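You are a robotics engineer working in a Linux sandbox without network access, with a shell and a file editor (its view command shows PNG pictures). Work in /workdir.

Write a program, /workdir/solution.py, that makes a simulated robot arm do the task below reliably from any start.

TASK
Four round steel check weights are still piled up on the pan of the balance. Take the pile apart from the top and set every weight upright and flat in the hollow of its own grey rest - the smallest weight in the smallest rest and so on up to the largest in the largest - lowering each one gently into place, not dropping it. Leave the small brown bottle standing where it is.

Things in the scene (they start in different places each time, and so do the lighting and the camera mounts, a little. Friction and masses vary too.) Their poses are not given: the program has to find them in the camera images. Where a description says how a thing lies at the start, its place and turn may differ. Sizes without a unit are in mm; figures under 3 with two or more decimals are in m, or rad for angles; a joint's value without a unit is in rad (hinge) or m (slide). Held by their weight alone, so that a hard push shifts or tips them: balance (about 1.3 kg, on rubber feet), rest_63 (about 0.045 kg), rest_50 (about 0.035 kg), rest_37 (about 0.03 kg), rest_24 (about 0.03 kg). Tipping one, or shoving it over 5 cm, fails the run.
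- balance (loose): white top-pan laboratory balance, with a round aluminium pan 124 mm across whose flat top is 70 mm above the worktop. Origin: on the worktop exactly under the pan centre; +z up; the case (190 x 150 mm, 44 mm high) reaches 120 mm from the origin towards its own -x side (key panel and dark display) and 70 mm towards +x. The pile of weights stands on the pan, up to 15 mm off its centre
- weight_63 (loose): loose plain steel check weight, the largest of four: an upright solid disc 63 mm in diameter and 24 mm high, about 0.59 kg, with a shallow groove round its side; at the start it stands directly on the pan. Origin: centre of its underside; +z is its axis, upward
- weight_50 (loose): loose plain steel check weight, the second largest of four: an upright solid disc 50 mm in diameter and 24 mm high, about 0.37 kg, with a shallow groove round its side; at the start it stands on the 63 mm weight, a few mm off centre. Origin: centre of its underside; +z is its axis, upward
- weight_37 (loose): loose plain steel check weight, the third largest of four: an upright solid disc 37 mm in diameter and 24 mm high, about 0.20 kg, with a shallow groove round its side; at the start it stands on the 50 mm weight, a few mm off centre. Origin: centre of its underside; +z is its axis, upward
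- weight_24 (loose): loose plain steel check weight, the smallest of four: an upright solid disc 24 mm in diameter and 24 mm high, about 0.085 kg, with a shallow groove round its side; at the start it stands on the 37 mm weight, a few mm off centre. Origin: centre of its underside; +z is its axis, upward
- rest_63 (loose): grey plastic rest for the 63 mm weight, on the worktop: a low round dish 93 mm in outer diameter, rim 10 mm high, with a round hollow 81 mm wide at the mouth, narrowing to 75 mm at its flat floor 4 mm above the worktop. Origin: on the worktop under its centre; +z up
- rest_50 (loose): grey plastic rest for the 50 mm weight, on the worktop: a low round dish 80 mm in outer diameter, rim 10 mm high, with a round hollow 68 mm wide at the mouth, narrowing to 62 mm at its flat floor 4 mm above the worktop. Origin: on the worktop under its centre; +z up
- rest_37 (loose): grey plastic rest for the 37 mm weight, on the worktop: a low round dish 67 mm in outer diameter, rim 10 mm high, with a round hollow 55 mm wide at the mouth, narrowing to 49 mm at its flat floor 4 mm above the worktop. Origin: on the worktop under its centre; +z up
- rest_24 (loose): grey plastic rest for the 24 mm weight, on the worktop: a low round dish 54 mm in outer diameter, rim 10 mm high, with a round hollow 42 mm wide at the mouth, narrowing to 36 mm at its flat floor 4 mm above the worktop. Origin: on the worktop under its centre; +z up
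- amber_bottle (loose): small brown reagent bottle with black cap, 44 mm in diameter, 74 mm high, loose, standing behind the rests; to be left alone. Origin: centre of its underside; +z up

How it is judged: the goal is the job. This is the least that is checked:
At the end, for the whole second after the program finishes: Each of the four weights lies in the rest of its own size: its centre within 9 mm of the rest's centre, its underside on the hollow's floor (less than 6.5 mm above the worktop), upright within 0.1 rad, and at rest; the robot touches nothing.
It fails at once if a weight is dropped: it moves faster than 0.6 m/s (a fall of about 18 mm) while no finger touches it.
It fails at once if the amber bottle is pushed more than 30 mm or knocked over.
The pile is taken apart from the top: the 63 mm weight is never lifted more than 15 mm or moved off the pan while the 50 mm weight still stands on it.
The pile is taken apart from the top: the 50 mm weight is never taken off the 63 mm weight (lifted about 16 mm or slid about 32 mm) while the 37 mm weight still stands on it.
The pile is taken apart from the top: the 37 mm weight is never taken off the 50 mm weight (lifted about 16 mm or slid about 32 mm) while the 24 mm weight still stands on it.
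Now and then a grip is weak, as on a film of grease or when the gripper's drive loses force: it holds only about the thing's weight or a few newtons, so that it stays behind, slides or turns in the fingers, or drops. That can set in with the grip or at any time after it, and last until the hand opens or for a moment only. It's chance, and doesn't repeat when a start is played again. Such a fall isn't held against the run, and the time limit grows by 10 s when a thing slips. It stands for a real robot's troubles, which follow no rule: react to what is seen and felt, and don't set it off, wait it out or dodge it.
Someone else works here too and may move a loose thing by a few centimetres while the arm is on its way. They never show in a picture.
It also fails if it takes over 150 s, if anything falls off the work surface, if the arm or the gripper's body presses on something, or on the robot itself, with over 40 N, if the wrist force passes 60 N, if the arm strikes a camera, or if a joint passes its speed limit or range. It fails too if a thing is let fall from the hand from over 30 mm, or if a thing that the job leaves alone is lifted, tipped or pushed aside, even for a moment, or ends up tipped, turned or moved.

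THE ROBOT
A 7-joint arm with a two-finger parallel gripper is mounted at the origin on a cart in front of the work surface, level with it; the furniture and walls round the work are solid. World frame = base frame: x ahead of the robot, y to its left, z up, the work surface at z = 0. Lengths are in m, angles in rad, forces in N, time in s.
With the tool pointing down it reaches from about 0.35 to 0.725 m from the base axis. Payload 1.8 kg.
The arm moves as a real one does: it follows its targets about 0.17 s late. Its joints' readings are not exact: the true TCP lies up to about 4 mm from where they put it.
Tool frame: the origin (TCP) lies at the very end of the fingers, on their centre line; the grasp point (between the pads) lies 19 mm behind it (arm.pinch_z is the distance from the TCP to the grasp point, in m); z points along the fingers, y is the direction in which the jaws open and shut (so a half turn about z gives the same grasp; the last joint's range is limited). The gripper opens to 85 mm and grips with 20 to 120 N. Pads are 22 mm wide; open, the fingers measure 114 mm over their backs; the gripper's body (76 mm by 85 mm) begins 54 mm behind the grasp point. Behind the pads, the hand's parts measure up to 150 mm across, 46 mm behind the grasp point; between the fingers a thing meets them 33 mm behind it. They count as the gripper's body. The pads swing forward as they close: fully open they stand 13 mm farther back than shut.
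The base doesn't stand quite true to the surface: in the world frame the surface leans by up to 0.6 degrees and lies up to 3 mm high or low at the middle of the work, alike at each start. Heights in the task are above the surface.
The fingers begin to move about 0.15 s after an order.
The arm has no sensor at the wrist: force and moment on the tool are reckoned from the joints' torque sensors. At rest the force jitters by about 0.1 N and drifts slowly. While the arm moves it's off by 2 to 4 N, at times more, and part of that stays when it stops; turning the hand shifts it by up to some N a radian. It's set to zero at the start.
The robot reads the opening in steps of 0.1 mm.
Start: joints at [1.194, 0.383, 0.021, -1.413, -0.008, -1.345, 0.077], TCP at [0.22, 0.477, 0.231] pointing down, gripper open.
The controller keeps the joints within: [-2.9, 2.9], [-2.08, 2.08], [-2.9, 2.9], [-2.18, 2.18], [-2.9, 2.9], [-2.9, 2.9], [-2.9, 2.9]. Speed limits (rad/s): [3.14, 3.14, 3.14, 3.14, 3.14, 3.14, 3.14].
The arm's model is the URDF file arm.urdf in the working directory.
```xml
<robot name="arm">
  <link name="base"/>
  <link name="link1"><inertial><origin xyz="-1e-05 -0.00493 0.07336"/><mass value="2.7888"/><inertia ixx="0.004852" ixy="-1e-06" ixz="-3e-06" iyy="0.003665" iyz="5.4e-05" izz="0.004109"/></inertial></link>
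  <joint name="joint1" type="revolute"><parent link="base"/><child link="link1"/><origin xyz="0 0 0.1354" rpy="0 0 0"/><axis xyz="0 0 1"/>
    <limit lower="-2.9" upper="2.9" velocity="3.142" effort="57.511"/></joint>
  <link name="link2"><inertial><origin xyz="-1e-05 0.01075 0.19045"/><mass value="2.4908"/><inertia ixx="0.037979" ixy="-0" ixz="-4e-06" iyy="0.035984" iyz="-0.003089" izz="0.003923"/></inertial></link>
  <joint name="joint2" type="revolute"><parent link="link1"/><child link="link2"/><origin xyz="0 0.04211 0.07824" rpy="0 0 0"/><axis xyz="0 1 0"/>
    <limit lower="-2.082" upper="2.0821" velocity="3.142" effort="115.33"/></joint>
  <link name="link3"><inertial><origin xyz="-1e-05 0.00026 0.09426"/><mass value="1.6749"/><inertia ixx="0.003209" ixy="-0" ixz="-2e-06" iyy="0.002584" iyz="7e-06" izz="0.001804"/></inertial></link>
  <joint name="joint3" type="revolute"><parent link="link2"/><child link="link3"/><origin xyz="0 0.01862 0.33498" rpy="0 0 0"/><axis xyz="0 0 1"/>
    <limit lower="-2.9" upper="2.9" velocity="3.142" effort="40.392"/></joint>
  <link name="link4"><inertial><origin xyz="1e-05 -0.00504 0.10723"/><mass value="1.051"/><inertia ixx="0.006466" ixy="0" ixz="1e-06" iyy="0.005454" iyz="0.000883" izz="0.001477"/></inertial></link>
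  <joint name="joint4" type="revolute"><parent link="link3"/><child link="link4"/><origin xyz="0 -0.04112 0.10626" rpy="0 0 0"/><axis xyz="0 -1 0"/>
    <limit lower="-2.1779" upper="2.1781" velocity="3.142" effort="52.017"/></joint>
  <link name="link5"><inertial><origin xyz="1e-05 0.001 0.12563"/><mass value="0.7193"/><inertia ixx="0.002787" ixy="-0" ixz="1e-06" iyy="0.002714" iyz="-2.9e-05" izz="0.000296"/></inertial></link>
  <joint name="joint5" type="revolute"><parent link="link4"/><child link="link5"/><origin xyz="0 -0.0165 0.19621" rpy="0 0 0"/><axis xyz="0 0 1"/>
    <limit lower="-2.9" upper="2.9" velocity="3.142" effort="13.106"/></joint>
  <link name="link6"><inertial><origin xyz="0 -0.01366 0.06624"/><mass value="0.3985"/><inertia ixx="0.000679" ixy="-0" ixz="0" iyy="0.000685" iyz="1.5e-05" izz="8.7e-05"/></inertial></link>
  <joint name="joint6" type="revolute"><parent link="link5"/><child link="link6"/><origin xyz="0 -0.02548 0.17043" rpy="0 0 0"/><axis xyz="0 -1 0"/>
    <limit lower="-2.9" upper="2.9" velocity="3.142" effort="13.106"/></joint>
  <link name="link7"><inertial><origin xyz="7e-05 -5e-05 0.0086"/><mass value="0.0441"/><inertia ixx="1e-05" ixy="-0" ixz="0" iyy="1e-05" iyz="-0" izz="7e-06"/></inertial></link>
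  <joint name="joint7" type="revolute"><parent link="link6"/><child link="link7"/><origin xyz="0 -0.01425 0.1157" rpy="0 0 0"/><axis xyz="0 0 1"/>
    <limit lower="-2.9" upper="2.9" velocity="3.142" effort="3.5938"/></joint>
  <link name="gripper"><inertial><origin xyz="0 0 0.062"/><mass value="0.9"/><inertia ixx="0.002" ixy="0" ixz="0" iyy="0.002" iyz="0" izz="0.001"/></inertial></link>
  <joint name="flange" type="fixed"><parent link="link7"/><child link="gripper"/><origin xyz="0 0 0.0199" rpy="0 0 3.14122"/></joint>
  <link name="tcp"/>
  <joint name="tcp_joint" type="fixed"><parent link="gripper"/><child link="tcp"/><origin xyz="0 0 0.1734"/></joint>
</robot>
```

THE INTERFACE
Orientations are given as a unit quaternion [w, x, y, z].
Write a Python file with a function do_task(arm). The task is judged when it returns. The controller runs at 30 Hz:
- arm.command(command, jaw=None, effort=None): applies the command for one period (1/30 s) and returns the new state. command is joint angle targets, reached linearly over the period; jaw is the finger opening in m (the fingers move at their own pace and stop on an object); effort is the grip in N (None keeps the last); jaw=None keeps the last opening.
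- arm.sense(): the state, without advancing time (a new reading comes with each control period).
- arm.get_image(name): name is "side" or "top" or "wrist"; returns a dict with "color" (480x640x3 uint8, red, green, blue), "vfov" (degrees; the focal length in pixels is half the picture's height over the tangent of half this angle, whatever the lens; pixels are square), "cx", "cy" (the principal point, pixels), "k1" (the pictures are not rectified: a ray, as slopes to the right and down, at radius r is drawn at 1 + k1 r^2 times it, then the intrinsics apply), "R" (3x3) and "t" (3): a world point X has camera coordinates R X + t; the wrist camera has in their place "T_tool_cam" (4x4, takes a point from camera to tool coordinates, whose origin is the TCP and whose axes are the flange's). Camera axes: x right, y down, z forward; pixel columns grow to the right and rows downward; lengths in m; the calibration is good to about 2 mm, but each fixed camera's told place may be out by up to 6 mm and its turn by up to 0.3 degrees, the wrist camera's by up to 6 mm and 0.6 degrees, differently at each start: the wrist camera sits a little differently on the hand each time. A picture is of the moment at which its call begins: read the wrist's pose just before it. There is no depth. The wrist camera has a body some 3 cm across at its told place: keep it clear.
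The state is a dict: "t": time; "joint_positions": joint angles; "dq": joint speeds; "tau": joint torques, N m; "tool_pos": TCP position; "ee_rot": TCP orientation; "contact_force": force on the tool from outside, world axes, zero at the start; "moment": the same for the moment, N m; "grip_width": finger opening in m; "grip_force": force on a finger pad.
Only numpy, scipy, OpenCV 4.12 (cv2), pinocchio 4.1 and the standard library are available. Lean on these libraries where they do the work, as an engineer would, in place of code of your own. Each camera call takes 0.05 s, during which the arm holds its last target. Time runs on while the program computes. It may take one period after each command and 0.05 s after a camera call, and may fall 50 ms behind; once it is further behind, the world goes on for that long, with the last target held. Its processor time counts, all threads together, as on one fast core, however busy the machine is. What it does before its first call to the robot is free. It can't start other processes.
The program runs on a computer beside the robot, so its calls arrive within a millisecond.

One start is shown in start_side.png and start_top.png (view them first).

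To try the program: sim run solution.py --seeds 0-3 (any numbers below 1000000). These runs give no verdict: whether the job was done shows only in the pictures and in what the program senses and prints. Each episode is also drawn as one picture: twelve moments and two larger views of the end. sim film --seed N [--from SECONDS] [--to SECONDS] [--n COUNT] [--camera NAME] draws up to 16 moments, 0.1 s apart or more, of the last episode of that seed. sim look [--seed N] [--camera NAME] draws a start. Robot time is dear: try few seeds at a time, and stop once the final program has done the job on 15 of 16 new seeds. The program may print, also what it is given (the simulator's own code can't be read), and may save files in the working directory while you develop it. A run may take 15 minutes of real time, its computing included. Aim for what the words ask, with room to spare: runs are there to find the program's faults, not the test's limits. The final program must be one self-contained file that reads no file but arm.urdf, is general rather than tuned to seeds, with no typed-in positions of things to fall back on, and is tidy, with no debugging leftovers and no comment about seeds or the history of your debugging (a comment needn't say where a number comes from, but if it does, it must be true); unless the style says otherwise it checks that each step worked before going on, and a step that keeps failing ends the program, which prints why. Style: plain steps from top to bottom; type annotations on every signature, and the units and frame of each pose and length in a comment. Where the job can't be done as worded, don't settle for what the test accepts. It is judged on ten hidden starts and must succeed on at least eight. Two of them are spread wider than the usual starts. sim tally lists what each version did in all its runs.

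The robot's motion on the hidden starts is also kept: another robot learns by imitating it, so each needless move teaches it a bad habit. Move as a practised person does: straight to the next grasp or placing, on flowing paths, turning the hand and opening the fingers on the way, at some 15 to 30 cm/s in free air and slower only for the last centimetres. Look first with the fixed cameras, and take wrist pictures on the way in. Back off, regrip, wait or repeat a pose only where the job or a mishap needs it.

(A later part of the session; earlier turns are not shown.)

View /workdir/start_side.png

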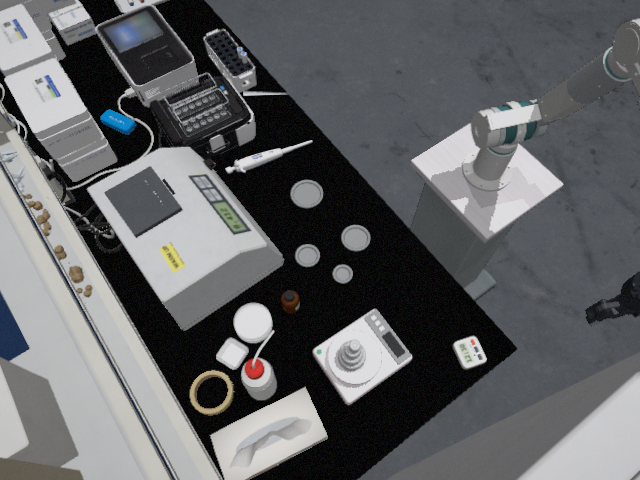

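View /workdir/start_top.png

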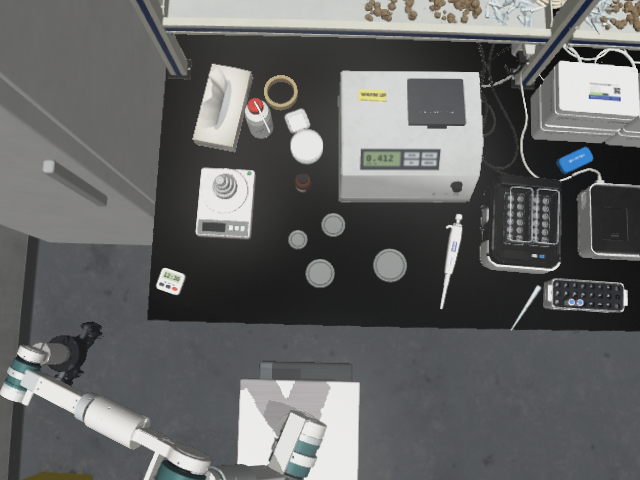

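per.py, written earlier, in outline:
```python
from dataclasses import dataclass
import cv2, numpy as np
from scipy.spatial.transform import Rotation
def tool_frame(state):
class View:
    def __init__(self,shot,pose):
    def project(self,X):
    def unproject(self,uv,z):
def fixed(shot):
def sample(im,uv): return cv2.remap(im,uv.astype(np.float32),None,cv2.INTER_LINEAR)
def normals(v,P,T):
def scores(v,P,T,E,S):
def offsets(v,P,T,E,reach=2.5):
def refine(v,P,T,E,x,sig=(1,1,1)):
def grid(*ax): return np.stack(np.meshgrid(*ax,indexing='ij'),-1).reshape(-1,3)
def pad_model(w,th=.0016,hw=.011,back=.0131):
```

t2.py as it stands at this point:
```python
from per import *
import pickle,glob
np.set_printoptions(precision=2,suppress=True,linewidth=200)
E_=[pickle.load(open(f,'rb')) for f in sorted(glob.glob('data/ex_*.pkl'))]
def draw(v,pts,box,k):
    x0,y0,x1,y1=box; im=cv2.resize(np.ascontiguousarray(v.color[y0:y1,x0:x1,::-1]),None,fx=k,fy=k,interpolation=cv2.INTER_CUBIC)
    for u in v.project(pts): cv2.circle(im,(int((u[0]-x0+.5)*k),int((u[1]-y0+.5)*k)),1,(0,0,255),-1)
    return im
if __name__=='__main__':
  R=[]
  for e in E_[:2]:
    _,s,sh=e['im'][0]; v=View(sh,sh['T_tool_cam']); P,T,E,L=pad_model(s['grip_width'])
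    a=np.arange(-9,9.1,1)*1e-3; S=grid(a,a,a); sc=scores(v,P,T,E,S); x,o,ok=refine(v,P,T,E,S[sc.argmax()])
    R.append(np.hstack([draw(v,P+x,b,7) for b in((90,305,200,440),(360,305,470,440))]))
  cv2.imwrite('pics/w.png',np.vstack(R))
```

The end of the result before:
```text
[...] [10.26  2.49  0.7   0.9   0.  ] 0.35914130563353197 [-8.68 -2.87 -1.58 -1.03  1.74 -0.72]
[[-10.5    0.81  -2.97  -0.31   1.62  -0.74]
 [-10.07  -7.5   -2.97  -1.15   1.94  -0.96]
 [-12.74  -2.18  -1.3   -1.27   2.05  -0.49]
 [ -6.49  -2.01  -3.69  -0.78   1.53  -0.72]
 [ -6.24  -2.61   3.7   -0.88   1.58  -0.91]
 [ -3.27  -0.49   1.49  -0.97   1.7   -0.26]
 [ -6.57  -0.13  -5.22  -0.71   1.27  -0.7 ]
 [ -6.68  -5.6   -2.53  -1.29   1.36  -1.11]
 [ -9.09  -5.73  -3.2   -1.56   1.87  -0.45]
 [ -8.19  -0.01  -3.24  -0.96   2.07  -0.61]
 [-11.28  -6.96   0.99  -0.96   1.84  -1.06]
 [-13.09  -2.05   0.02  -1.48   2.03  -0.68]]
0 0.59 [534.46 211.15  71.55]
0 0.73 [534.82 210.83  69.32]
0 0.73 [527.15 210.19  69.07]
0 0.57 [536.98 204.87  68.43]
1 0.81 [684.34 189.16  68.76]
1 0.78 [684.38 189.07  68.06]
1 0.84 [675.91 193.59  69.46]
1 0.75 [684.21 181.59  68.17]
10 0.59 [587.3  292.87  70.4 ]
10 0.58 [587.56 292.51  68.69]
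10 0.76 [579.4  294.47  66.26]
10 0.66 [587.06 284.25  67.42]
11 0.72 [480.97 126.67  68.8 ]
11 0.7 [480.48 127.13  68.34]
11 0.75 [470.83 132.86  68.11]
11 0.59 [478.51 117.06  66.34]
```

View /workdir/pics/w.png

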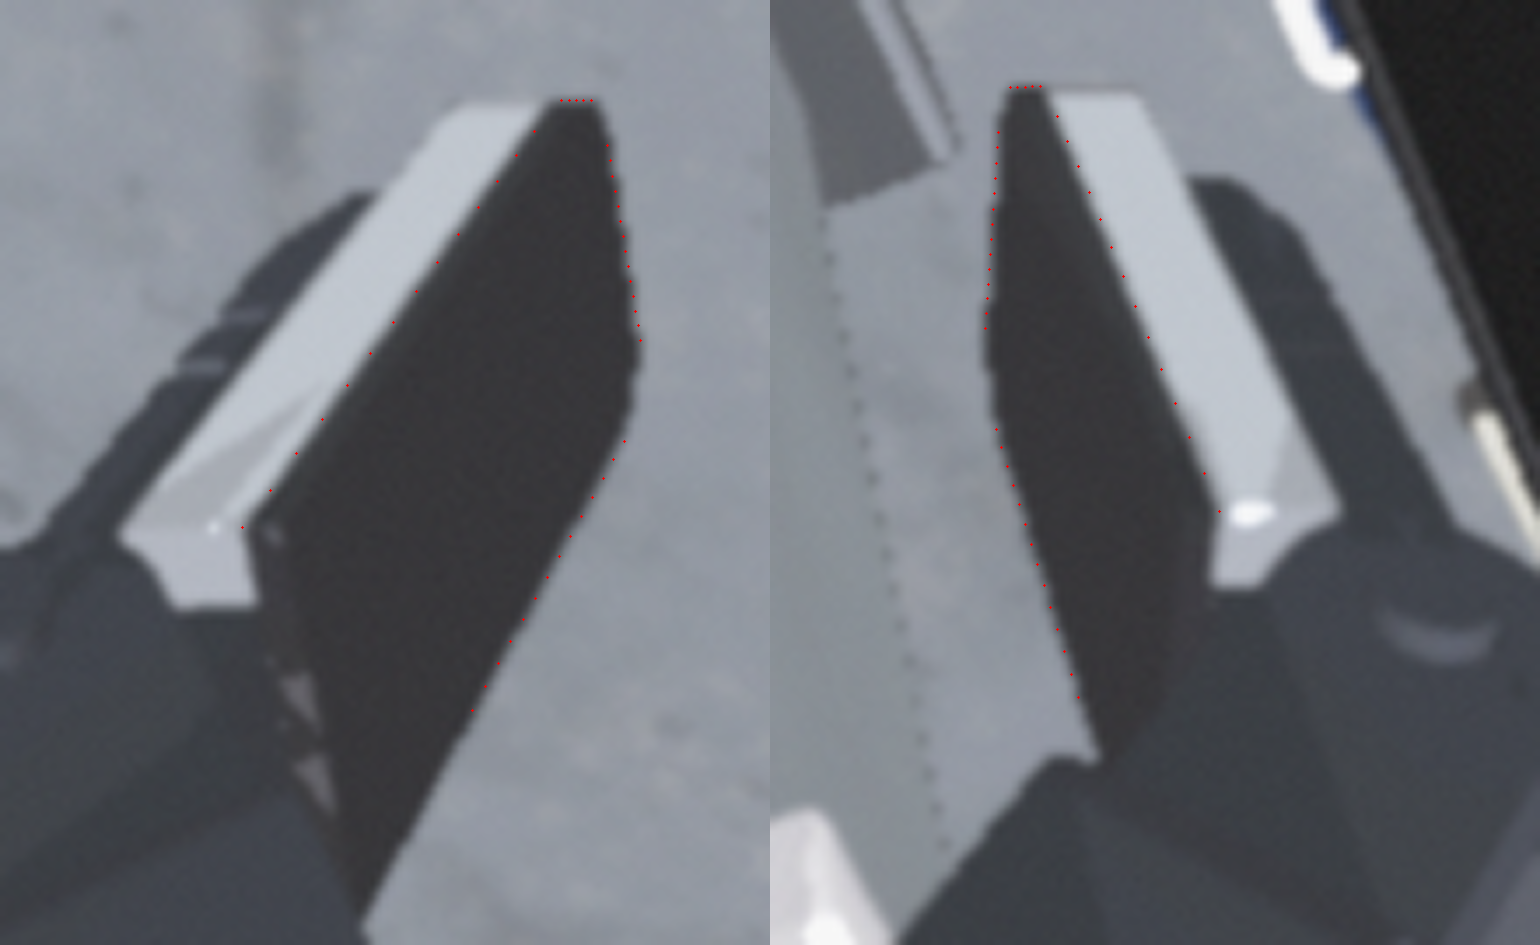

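```bash
cd /workdir; cat > t4.py <<'E'
from per import *
from t2 import draw,E_
from scipy.optimize import least_squares
np.set_printoptions(precision=2,suppress=True,linewidth=200)
def pj(sh,T,X):
    P=(X-T[:3,3])@T[:3,:3]; s=P[:,:2]/P[:,2:]; return s*240/np.tan(np.radians(sh['vfov']/2))*(1+sh['k1']*(s*s).sum(1,keepdims=True))+[sh['cx'],sh['cy']]
def mount(sh,x):
    T=sh['T_tool_cam'].copy(); T[:3,:3]=Rotation.from_rotvec(np.radians(x[3:6])).as_matrix()@T[:3,:3]; T[:3,3]+=x[:3]*1e-3; return T
C=[]
for e,x0 in zip(E_,([4.8,-3,3],[4,3,2],[5.4,2.7,-2],[6.4,-2.6,-1.5])):
    ims=e['im'][2:9]; x=np.r_[x0,0,0,0]; obs=[];c=None
    P,T=arc(.0617,0,0,np.pi,150,True); E=np.ones(150,bool)
    for tag,s,sh in ims:
        v=View(sh,tool_frame(s)@mount(sh,x))
        a=np.arange(-20,20,1)*1e-3; S=grid(a,a,[.07])+np.r_[ims[3][1]['tool_pos'][:2],0]; sc=scores(v,P,T,E,S)
        c,o,ok=refine(v,P,T,E,S[sc.argmax()]); n,o,ok=offsets(v,P+c,T,E,1.5); print(tag,sc.max().round(2),c*1e3,s['tool_pos']*1e3)
        if sc.max()>.4: obs.append((tag,s,sh,n,(v.project(P+c)*n).sum(1)+o,ok))
    def res(p): return np.concatenate([((pj(sh,tool_frame(s)@mount(sh,p),P*p[9]+p[6:9]*1e-3)*n).sum(1)-d)*ok*(1 if tag=='stop' else .3) for tag,s,sh,n,d,ok in obs]+[p[2:3],p[3:6]*3])
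    r=least_squares(res,np.r_[x,c*1e3,1],loss='soft_l1',f_scale=.3); print('BA',r.x,r.fun.std()); C.append(r.x[:6])
np.save('data/C.npy',C)
E
python3 t4.py
```

```text
mv 0.77 [529.67 208.13  69.12] [392.72 325.89 251.3 ]
mv 0.55 [529.82 207.18  70.94] [520.56 216.48 269.11]
stop 0.6 [529.93 207.04  71.53] [531.88 212.4  269.85]
stop 0.72 [530.28 206.74  69.3 ] [531.81 212.63 200.16]
stop 0.74 [529.86 204.75  69.08] [531.25 211.19 198.31]
stop 0.57 [531.33 207.04  68.21] [532.93 213.04 200.59]
stop 0.58 [531.03 207.12  68.52] [532.02 211.99 200.01]
BA [  4.47  -2.3   -0.01  -0.23   0.06   0.28 530.97 205.73  70.41   1.01] 0.36965138531557673
mv 0.82 [677.86 186.9   69.54] [470.03 318.14 251.62]
mv 0.79 [677.43 186.    69.92] [655.37 199.67 268.9 ]
stop 0.8 [677.58 185.79  69.74] [672.15 193.36 269.99]
stop 0.78 [677.64 185.72  69.04] [672.19 194.05 200.03]
stop 0.85 [677.34 186.18  70.45] [671.24 193.09 200.27]
stop 0.8 [678.14 186.09  69.1 ] [672.56 195.02 199.33]
stop 0.79 [678.12 186.12  68.98] [672.   193.99 200.02]
BA [  1.41   3.43   0.    -0.04   0.47   0.26 677.85 185.79  70.42   1.  ] 0.34919264497415053
mv 0.81 [580.33 289.54  68.4 ] [419.33 375.43 252.46]
mv 0.61 [580.64 289.63  71.5 ] [567.95 299.58 269.78]
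stop 0.58 [581.03 289.37  70.75] [580.01 297.92 270.02]
stop 0.58 [581.09 289.21  69.67] [580.11 298.   200.38]
stop 0.75 [581.22 287.4   66.44] [579.15 297.13 197.63]
stop 0.66 [581.23 288.5   68.41] [580.51 299.14 201.79]
stop 0.67 [581.27 288.52  67.95] [580.01 297.99 199.97]
BA [  7.53   2.62   0.03  -0.16  -0.38   0.08 581.23 288.02  65.29   1.01] 0.4738910824467448
mv 0.63 [475.38 122.66  75.3 ] [360.9  279.1  250.24]
mv 0.64 [474.17 121.39  69.89] [461.49 133.55 268.86]
stop 0.72 [473.8  122.81  70.28] [472.24 126.47 269.49]
stop 0.71 [473.3  123.29  69.78] [472.06 126.06 200.26]
stop 0.75 [472.64 124.88  69.53] [471.7  125.36 199.06]
stop 0.61 [471.82 121.73  67.78] [472.44 126.49 199.93]
stop 0.6 [471.8  121.7   67.89] [472.   125.99 200.03]
BA [  0.84  -0.6   -0.01   0.68   0.76   0.24 471.73 123.45  70.74   0.98] 0.44003580151104915
```

```bash
cd /workdir; cat > t5.py <<'E'
from per import *
from t2 import draw,E_
from scipy.optimize import least_squares
np.set_printoptions(precision=2,suppress=True,linewidth=200)
C=np.load('data/C.npy')
def pj(sh,T,X):
    P=(X-T[:3,3])@T[:3,:3]; s=P[:,:2]/P[:,2:]; return s*240/np.tan(np.radians(sh['vfov']/2))*(1+sh['k1']*(s*s).sum(1,keepdims=True))+[sh['cx'],sh['cy']]
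def mount(sh,x):
    T=sh['T_tool_cam'].copy(); T[:3,:3]=Rotation.from_rotvec(np.radians(x[3:6])).as_matrix()@T[:3,:3]; T[:3,3]+=x[:3]*1e-3; return T
def back(w): return .0572-np.sqrt(.0575**2-(w/2-.0057)**2)
def model(w,g):
    hw,th,dy,tilt,ch=g*1e-3
    P=[];T=[];L=[]
    for s in(-1,1):
        y=s*(w/2+dy);z=-back(w)
        segs=[((-hw,y,z-.024),(-hw,y,z-.004)),((-hw+.004,y,z),(hw-.003,y,z)),((hw-ch,y+s*.0005,z),(hw-ch,y+s*(th-.0003),z)),((hw,y+s*th,z-.003),(hw,y+s*th,z-.032))]
        if w<.08: segs[2]=((hw-ch,y+s*.0065,z),(hw-ch,y+s*.0035,z))
        for i,(a,b) in enumerate(segs):
            if w<.08 and i<2: continue
            a,b=np.array(a),np.array(b);n=5 if i==2 else 14
            p=np.linspace(a,b,n); p[:,1]+=s*tilt*(z-p[:,2])/.0375
            P+=list(p);T+=[s*(b-a)/np.linalg.norm(b-a)]*n;L+=[i+(s>0)*4]*n
    return np.array(P),np.array(T),np.zeros(len(P),bool),np.array(L)
g=np.array([11,2,0,0,1.]); X=np.array([[4.8,-3,3],[4,3,2],[5.4,2.7,-2],[6.4,-2.6,-1.5]]); X=np.c_[X,np.zeros((4,3))]
for it in range(5):
    obs=[]
    for k,e in enumerate(E_):
      for j in (0,8,9):
        _,s,sh=e['im'][j]; w=s['grip_width']; v=View(sh,mount(sh,X[k])); P,T,E,L=model(w,g); n,o,ok=offsets(v,P,T,E,5 if it<2 else 2.5); obs.append((k,sh,w,n,(v.project(P)*n).sum(1)+o,ok))
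        if it==4: print(k,w,np.array([np.median(o[L==i]) for i in np.unique(L)]))
    def res(p):
        Y=p[5:].reshape(-1,6)
        return np.concatenate([((pj(sh,mount(sh,Y[k]),model(w,p[:5])[0])*n).sum(1)-d)*ok for k,sh,w,n,d,ok in obs]+[Y[:,3:].ravel()*10])
    r=least_squares(res,np.r_[g,X.ravel()],loss='soft_l1',f_scale=.3); g=r.x[:5];X=r.x[5:].reshape(-1,6)
    print(g,np.sqrt(np.mean(r.fun**2)))
print(X)
R=[]
for j in(0,8,9):
    _,s,sh=E_[0]['im'][j]; R.append(draw(View(sh,mount(sh,X[0])),model(s['grip_width'],g)[0],(100,290,460,400),5))
cv2.imwrite('pics/w.png',np.vstack(R))
E
python3 t5.py
```

View /workdir/pics/w.png

```text
[10.86  1.47 -0.03  0.1   1.8 ] 0.4523779319732924
[10.85  1.48 -0.03  0.09  1.82] 0.43330599316274837
[10.84  1.48 -0.03  0.1   1.82] 0.38545538957879855
[10.84  1.49 -0.04  0.09  1.82] 0.3855325862907533
0 0.08544600000000001 [ 0.06  0.   -0.75  0.    0.    0.06 -0.12  0.  ]
0 0.050055 [-0.25  0.06  2.5  -0.12]
0 0.02397 [-0.25  0.06 -0.25  0.  ]
1 0.08544600000000001 [ 0.    0.   -0.62  0.   -0.06  0.06 -0.12  0.  ]
1 0.050055 [-0.12  0.   -2.5   0.  ]
1 0.02397 [-0.5   0.12 -0.12  0.  ]
2 0.08544600000000001 [ 0.    0.   -1.   -0.12 -0.06  0.   -0.25  0.12]
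2 0.050055 [ 2.5  -0.06 -2.5   0.  ]
2 0.02397 [-0.38  0.12 -0.5   0.  ]
3 0.08544600000000001 [ 0.    0.25 -0.38  0.   -0.12  0.   -0.25  0.  ]
3 0.050055 [-0.38  0.    2.   -0.12]
3 0.02397 [-0.25  0.12 -0.38  0.  ]
[10.85  1.47 -0.03  0.09  1.83] 0.3832461790332212
[[ 4.58 -3.52  2.48 -0.38 -0.02  0.17]
 [ 3.71  3.22  1.68 -0.03 -0.02  0.21]
 [ 5.08  2.67 -2.07 -0.16 -0.03  0.21]
 [ 6.33 -1.71 -1.25  0.44 -0.   -0.  ]]
```

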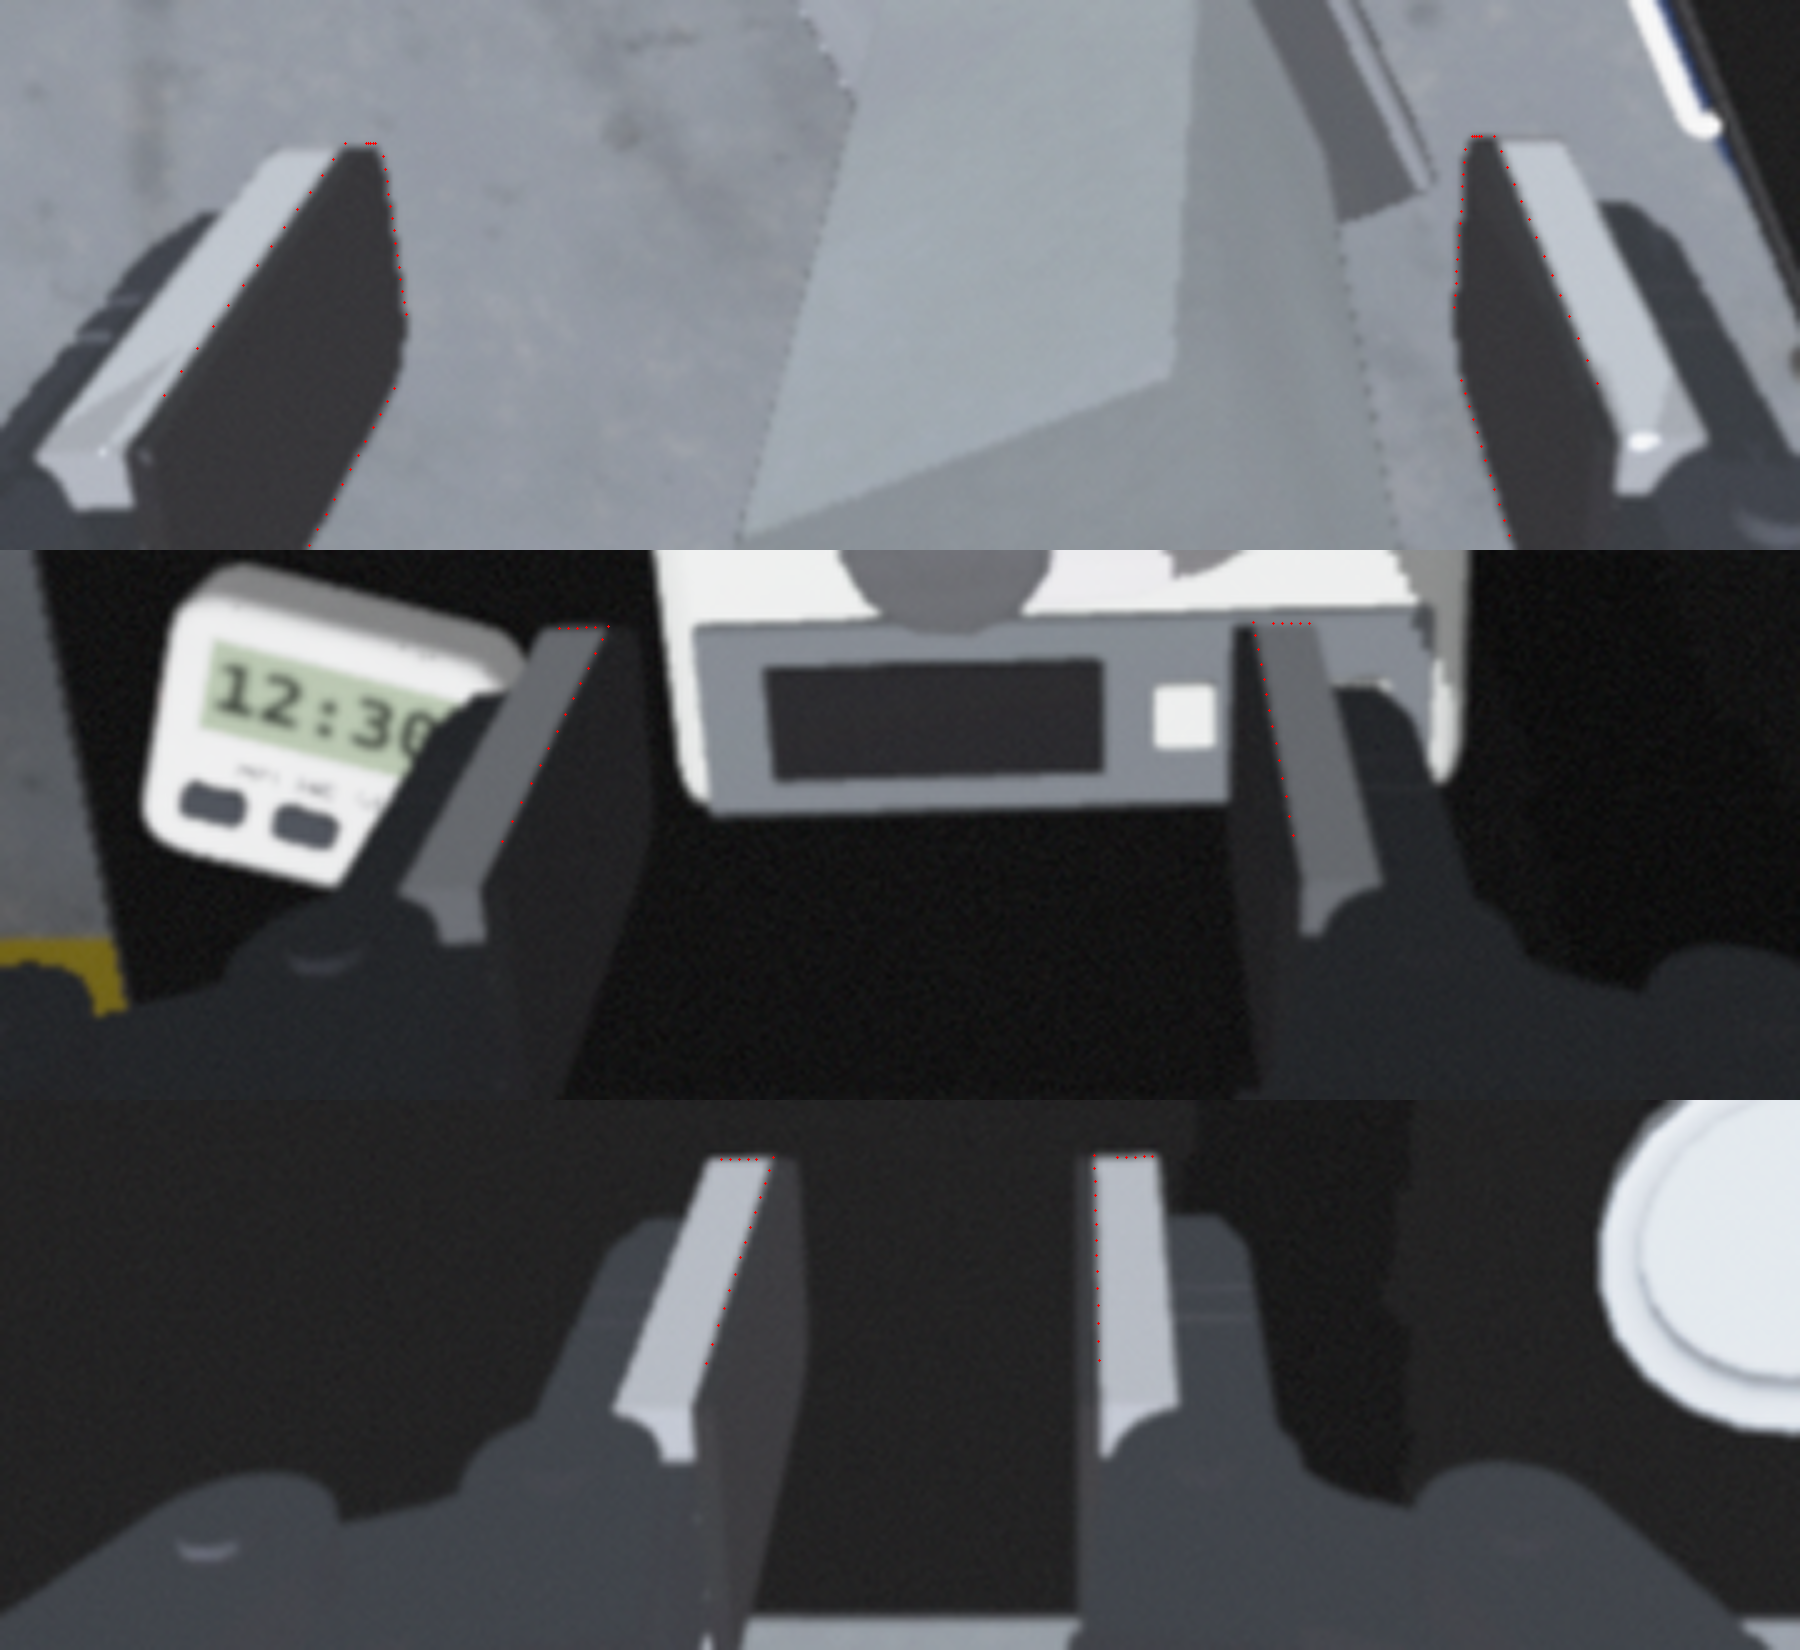

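```bash
cd /workdir; cat > t6.py <<'E'
from per import *
from t2 import draw,E_
np.set_printoptions(precision=1,suppress=True,linewidth=220)
X=np.array([[4.8,-3,3],[4,3,2],[5.4,2.7,-2],[6.4,-2.6,-1.5]])*1e-3
def wm(r,mid):
    parts=[arc(r-.0005,.023,mid+np.pi,1.6,40,False),arc(r-.0002,.022,mid,1.2,30,False),arc(r-.001,.013,mid,.9,16,True),arc(r,.009,mid,.9,16,False),arc(r,.001,mid,1.1,24,True)]
    L=np.concatenate([[i]*len(p[0]) for i,p in enumerate(parts)])
    return np.vstack([p[0] for p in parts]),np.vstack([p[1] for p in parts]),L==0,L
R=[];prof=[];top=[]
for k,e in enumerate(E_):
  row=[]
  for j in(4,5,6,7):
    _,s,sh=e['im'][j]; Tc=sh['T_tool_cam'].copy(); Tc[:3,3]+=X[k]; v=View(sh,tool_frame(s)@Tc); pts=[]
    for lv,d in enumerate((.063,.05,.037,.024)):
        c=np.r_[s['tool_pos'][:2],0]; mid=np.arctan2(*(v.eye-c)[1::-1]); P,T,E,L=wm(d/2,mid)
        if lv<3: m=L>0; P,T,E,L=P[m],T[m],E[m],L[m]
        a=np.arange(-26,26,1.)*1e-3; S=grid(a,a,[.069+.024*lv])+c; sc=scores(v,P,T,E,S)
        x,o,ok=refine(v,P,T,E,S[sc.argmax()],(1,1,.002 if lv==3 else 1e-4)); pts.append(P+x)
        print(k,j,lv,round(sc.max(),2),x*1e3,np.array([np.median(o[L==i]) for i in np.unique(L)]))
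        if j>4:
            zs=np.arange(-6,30,1)*1e-3; uv=np.array([v.project(arc(d/2,z,mid,.5,20,True)[0]+x) for z in zs]); prof.append((lv,sample(v.gray,uv).mean(1)))
            if lv==3: top.append(sample(v.gray,np.array([v.project(arc(r,.024,mid,3.1,30,True)[0]+x) for r in np.arange(2,14,.5)*1e-3])).mean(1))
    row.append(draw(v,np.vstack(pts),(225,170,365,330),3))
  R.append(np.hstack(row))
cv2.imwrite('pics/w.png',np.vstack(R))
for lv in range(4):
    p=np.mean([q for l,q in prof if l==lv],0); print(lv,np.diff(p))
print(np.arange(-5.5,29,1)); print(np.mean(top,0))
E
python3 t6.py
```

View /workdir/pics/w.png

```text
0 4 0 0.36 [534.4 214.   69. ] [0.6 2.5 2.5 0.8]
0 4 1 0.36 [541.  222.8  93. ] [0.2 2.5 2.5 0.6]
0 4 2 0.49 [530.1 213.6 117. ] [0.4 1.1 2.5 0.1]
0 4 3 0.7 [527.6 214.1 138.7] [ 1.   0.4  0.6  0.2 -0.1]
0 5 0 0.39 [526.5 204.9  69. ] [ 0.5  0.8 -0.1 -0.3]
0 5 1 0.6 [533.4 215.5  93. ] [0.2 0.9 0.3 0. ]
0 5 2 0.83 [530.8 213.7 117. ] [ 0.1  0.9  0.2 -0.2]
0 5 3 0.89 [528.3 214.  139.1] [-0.1  0.1  1.1  0.1 -0.2]
0 6 0 0.44 [542.6 205.3  69. ] [ 0.4  1.1 -0.1 -0.7]
0 6 1 0.54 [533.4 214.4  93. ] [ 0.1  0.8  0.2 -0.2]
0 6 2 0.63 [524.6 224.5 117. ] [-0.3  0.8  0.9 -0.6]
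0 6 3 0.76 [528.8 213.3 138.6] [ 0.   0.1  1.1  0.2 -0.3]
0 7 0 0.41 [521.6 216.7  69. ] [0.6 0.9 0.7 0.5]
0 7 1 0.46 [534.4 215.9  93. ] [0.3 1.1 0.2 0.2]
0 7 2 0.46 [547.2 213.  117. ] [-0.4  1.1  0.9  0.9]
0 7 3 0.56 [528.6 214.6 138.8] [0.1 0.6 1.1 0.1 0.1]
1 4 0 0.2 [663.4 173.5  69. ] [ 0.6  1.3  2.5 -0.2]
1 4 1 0.31 [671.1 183.4  93. ] [0.7 2.5 2.5 0.4]
1 4 2 0.42 [671.1 185.9 117. ] [0.6 0.5 0.2 0.1]
1 4 3 0.73 [669.2 187.5 141.2] [0.  0.4 0.5 0.1 0. ]
1 5 0 0.4 [663.2 172.2  69. ] [ 0.6  0.6 -0.2 -0.4]
1 5 1 0.53 [671.4 183.6  93. ] [0.4 0.6 0.1 0. ]
1 5 2 0.67 [671.4 185.9 117. ] [ 0.3  0.7  0.1 -0.1]
1 5 3 0.73 [669.1 187.  139.7] [-0.1  0.4  1.2  0.1 -0.1]
1 6 0 0.43 [679.2 171.6  69. ] [0.6 0.6 0.6 0.4]
1 6 1 0.61 [671.8 183.5  93. ] [0.1 0.6 0.2 0.2]
1 6 2 0.69 [671.6 185.8 117. ] [ 0.1  0.6  0.1 -0.2]
1 6 3 0.76 [669.7 187.3 140.6] [-0.1  0.   0.9  0.2 -0.1]
1 7 0 0.49 [658.5 185.6  69. ] [ 0.9  0.6 -0.3  0. ]
1 7 1 0.74 [671.5 183.9  93. ] [0.4 0.6 0.2 0.1]
1 7 2 0.87 [671.5 186.2 117. ] [0.2 0.8 0.1 0.1]
1 7 3 0.85 [669.2 187.8 140.1] [0.  0.3 1.2 0.1 0. ]
2 4 0 0.44 [576.3 280.9  69. ] [0.1 2.5 2.5 2.5]
2 4 1 0.4 [586.9 294.   93. ] [2.5 2.5 2.5 0.2]
2 4 2 0.48 [574.1 283.8 117. ] [0.4 0.8 0.6 1.5]
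2 4 3 0.69 [577.1 282.9 142.3] [-0.4  2.5  0.5  0.2  1.7]
2 5 0 0.42 [578.6 281.7  69. ] [2.5 0.8 0.7 1.8]
2 5 1 0.61 [575.6 281.6  93. ] [0.2 0.7 0.1 2. ]
2 5 2 0.7 [574.9 283.3 117. ] [0.4 0.7 0.1 2.5]
2 5 3 0.82 [577.  282.1 139.8] [0.  0.2 1.2 0.2 0.1]
2 6 0 0.33 [577.8 281.   69. ] [ 0.1  2.1  2.5 -0.1]
2 6 1 0.65 [575.1 280.9  93. ] [0.3 0.5 0.1 0. ]
2 6 2 0.71 [574.3 282.7 117. ] [ 0.1  0.6  0.2 -0.1]
2 6 3 0.72 [577.1 281.5 139.4] [-0.2  0.1  1.3  0.1 -0.2]
2 7 0 0.3 [562.9 281.6  69. ] [ 0.5  0.6 -0.4 -0.1]
2 7 1 0.51 [576.2 281.4  93. ] [0.6 0.5 0.1 0.1]
2 7 2 0.65 [575.5 282.9 117. ] [0.4 0.8 0.  0.1]
2 7 3 0.73 [577.7 282.2 140.6] [0.  0.4 1.  0.1 0.1]
3 4 0 0.33 [458.1 120.1  69. ] [0.7 0.8 0.6 0.1]
3 4 1 0.52 [465.3 129.6  93. ] [0.6 0.5 0.2 0.6]
3 4 2 0.7 [463.4 129.9 117. ] [0.4 0.4 0.1 0.2]
3 4 3 0.79 [463.5 129.  136.7] [1.1 0.6 0.1 0.2 0. ]
3 5 0 0.54 [456.3 119.8  69. ] [ 0.8  0.4 -0.1 -0.1]
3 5 1 0.76 [464.8 130.1  93. ] [0.4 0.4 0.1 0. ]
3 5 2 0.82 [462.9 130.5 117. ] [ 0.1  0.6  0.1 -0.1]
3 5 3 0.85 [461.8 128.5 133.9] [ 0.5  0.6  0.6  0.2 -0.1]
3 6 0 0.4 [471.5 121.2  69. ] [ 0.6  0.9 -0.1  0.1]
3 6 1 0.6 [464.7 131.3  93. ] [0.2 0.8 0.3 0.1]
3 6 2 0.76 [462.7 131.5 117. ] [ 0.3  0.6  0.2 -0.1]
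3 6 3 0.85 [463.6 130.6 138.8] [ 0.   0.1  0.8  0.1 -0.1]
3 7 0 0.65 [465.1 131.7  69. ] [0.5 0.5 0.1 0.2]
3 7 1 0.83 [463.9 129.7  93. ] [0.4 0.4 0.  0.1]
3 7 2 0.9 [462.1 130.  117. ] [ 0.3  0.6 -0.1  0. ]
3 7 3 0.89 [462.  130.5 138.4] [ 0.2  0.4  1.1  0.1 -0.1]
0 [-2.2 -2.9 -3.8 -4.4 -5.1 -5.6 -5.7 -5.3 -4.4 -3.3 -1.8 -0.1  1.2  2.2  2.7  2.6  1.7  0.3 -0.9 -2.1 -3.  -3.2 -2.8 -1.8 -0.7  0.9  2.5  3.7  4.5  4.9  4.7  4.   3.4  2.7  2.1]
1 [-1.4 -1.9 -2.5 -3.4 -4.4 -5.1 -5.8 -6.  -5.6 -4.3 -2.6 -0.8  1.3  3.   4.   4.1  3.2  1.5 -1.  -2.7 -4.1 -4.5 -3.7 -2.2 -0.4  1.9  3.8  5.4  6.2  5.9  5.1  3.8  2.8  2.   1.6]
2 [-0.5 -0.8 -1.5 -2.5 -3.9 -5.5 -7.1 -7.8 -7.3 -6.1 -4.1 -1.8  0.9  3.7  5.6  6.3  4.7  1.4 -2.4 -5.3 -6.5 -5.8 -4.1 -2.2  0.2  2.4  5.2  7.5  8.7  8.   6.   3.7  2.1  1.4  1.2]
3 [-0.2 -0.4 -0.8 -1.9 -3.9 -6.4 -8.7 -9.1 -7.5 -4.7 -2.4 -0.2  1.9  5.2  8.6  9.8  6.1 -0.6 -7.1 -9.6 -8.  -4.7 -1.9 -0.6  0.2  1.5  4.3  8.1 10.6  9.3  5.7  2.6  1.7  2.2  2.8]
[-5.5 -4.5 -3.5 -2.5 -1.5 -0.5  0.5  1.5  2.5  3.5  4.5  5.5  6.5  7.5  8.5  9.5 10.5 11.5 12.5 13.5 14.5 15.5 16.5 17.5 18.5 19.5 20.5 21.5 22.5 23.5 24.5 25.5 26.5 27.5 28.5]
[163.1 162.7 161.4 158.7 154.4 150.3 150.1 154.2 158.7 161.2 162.2 162.8 163.  163.  161.9 158.9 154.4 151.  150.2 150.1 148.4 145.2 142.4 141.2]
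```

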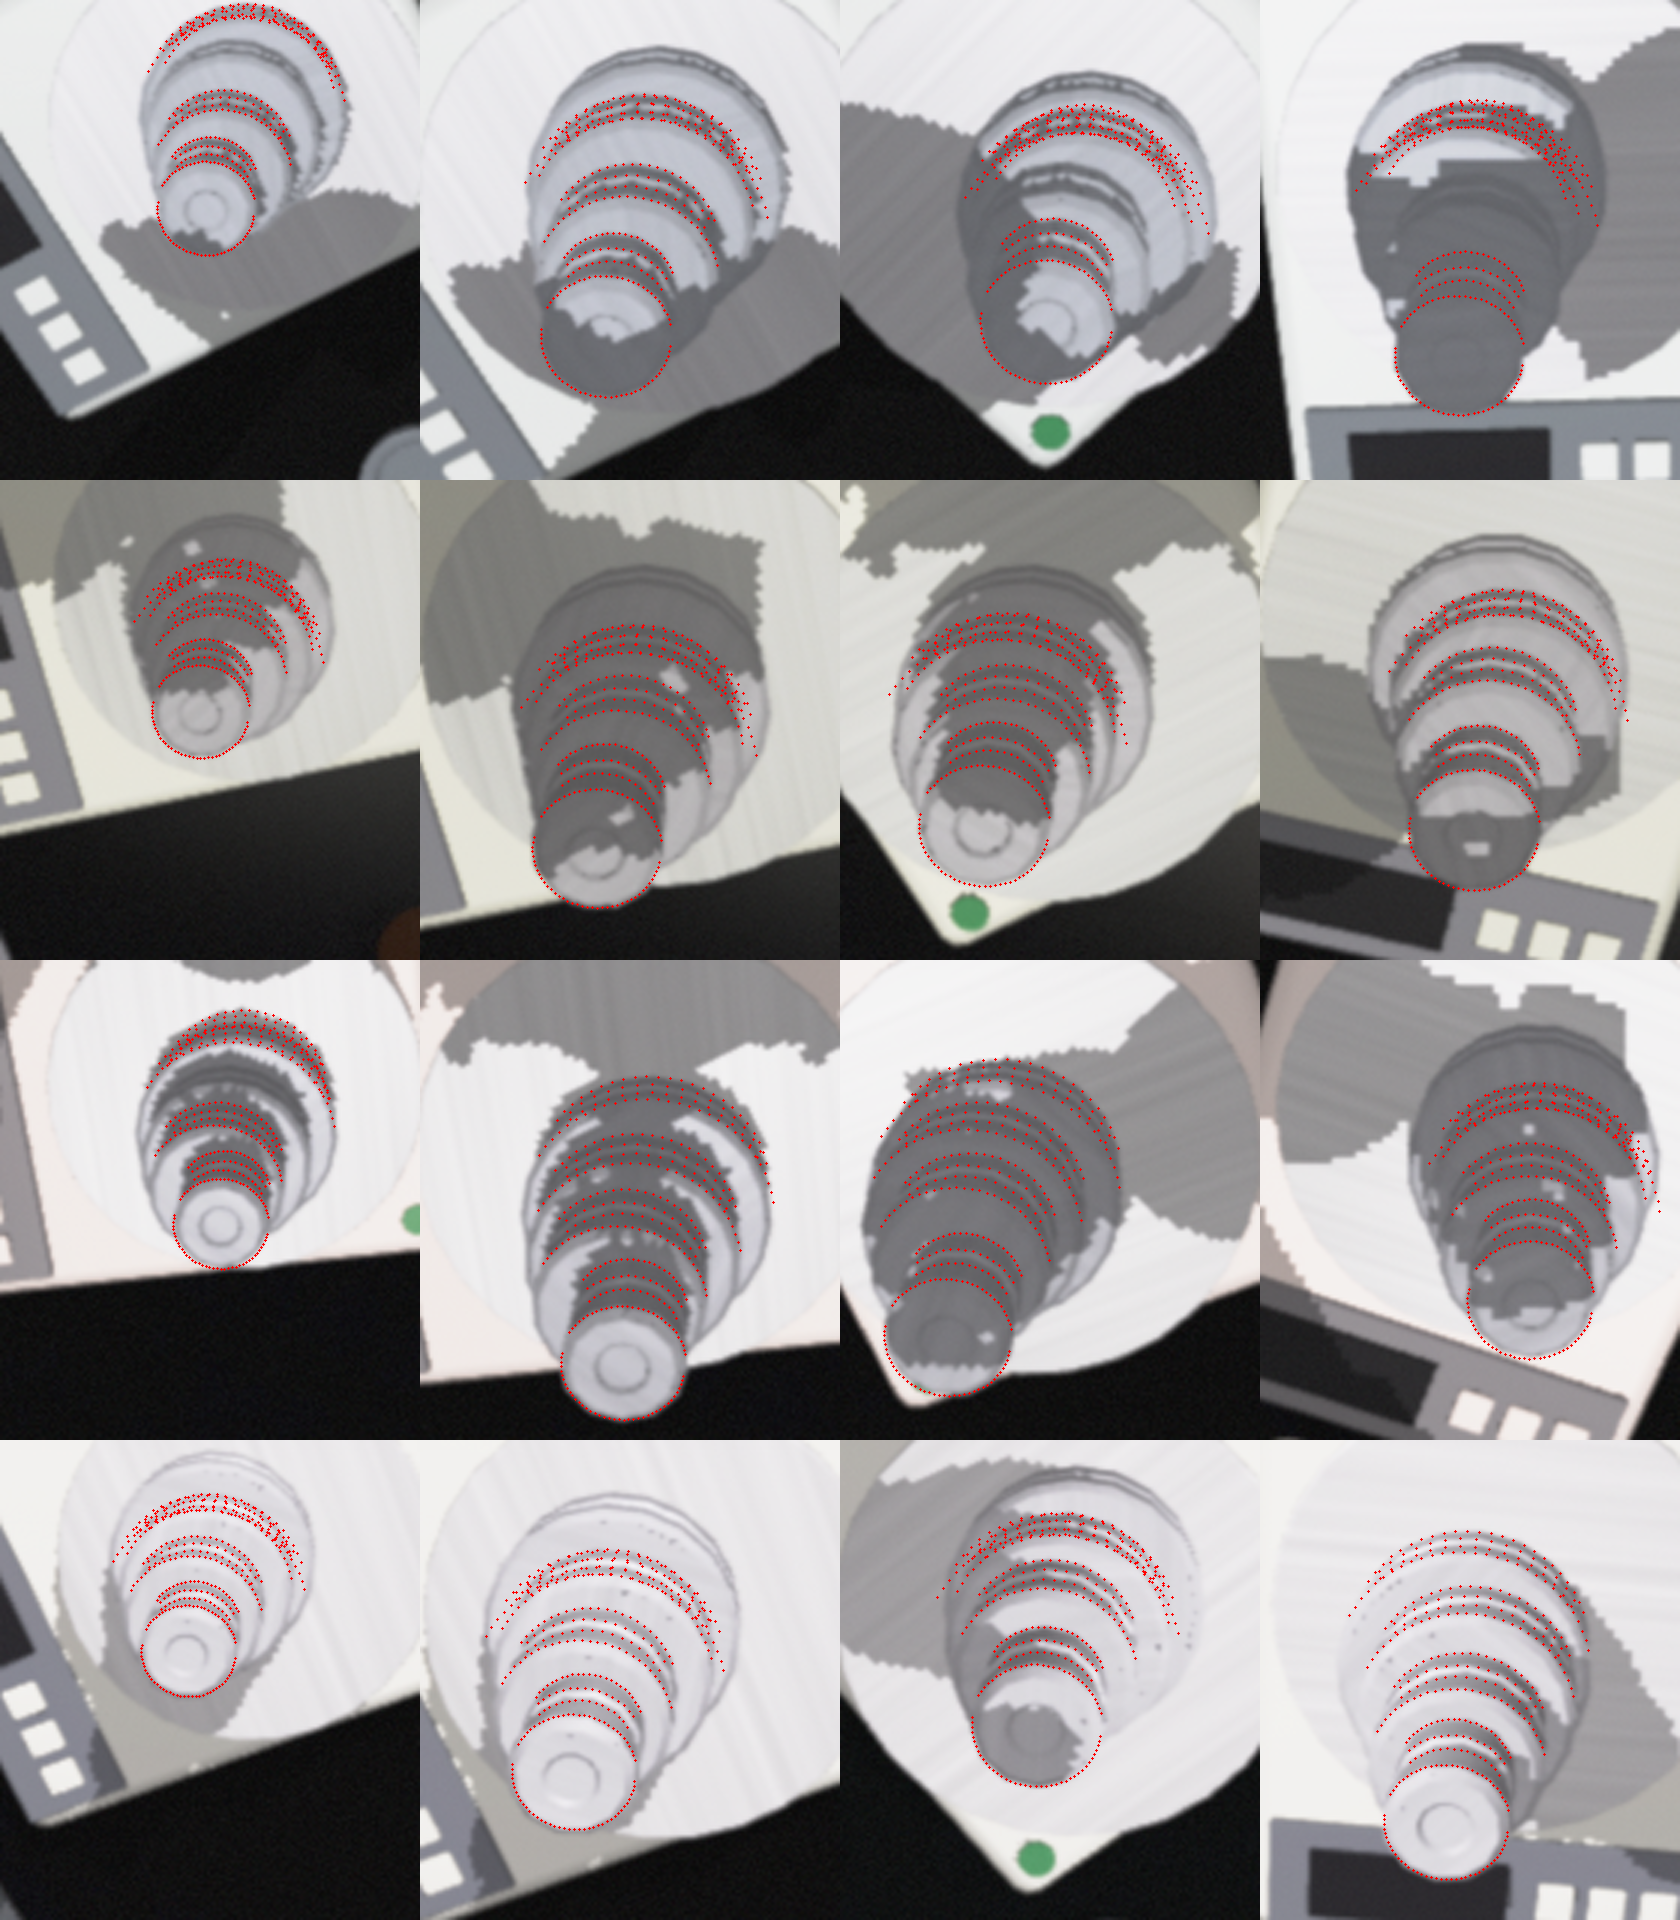

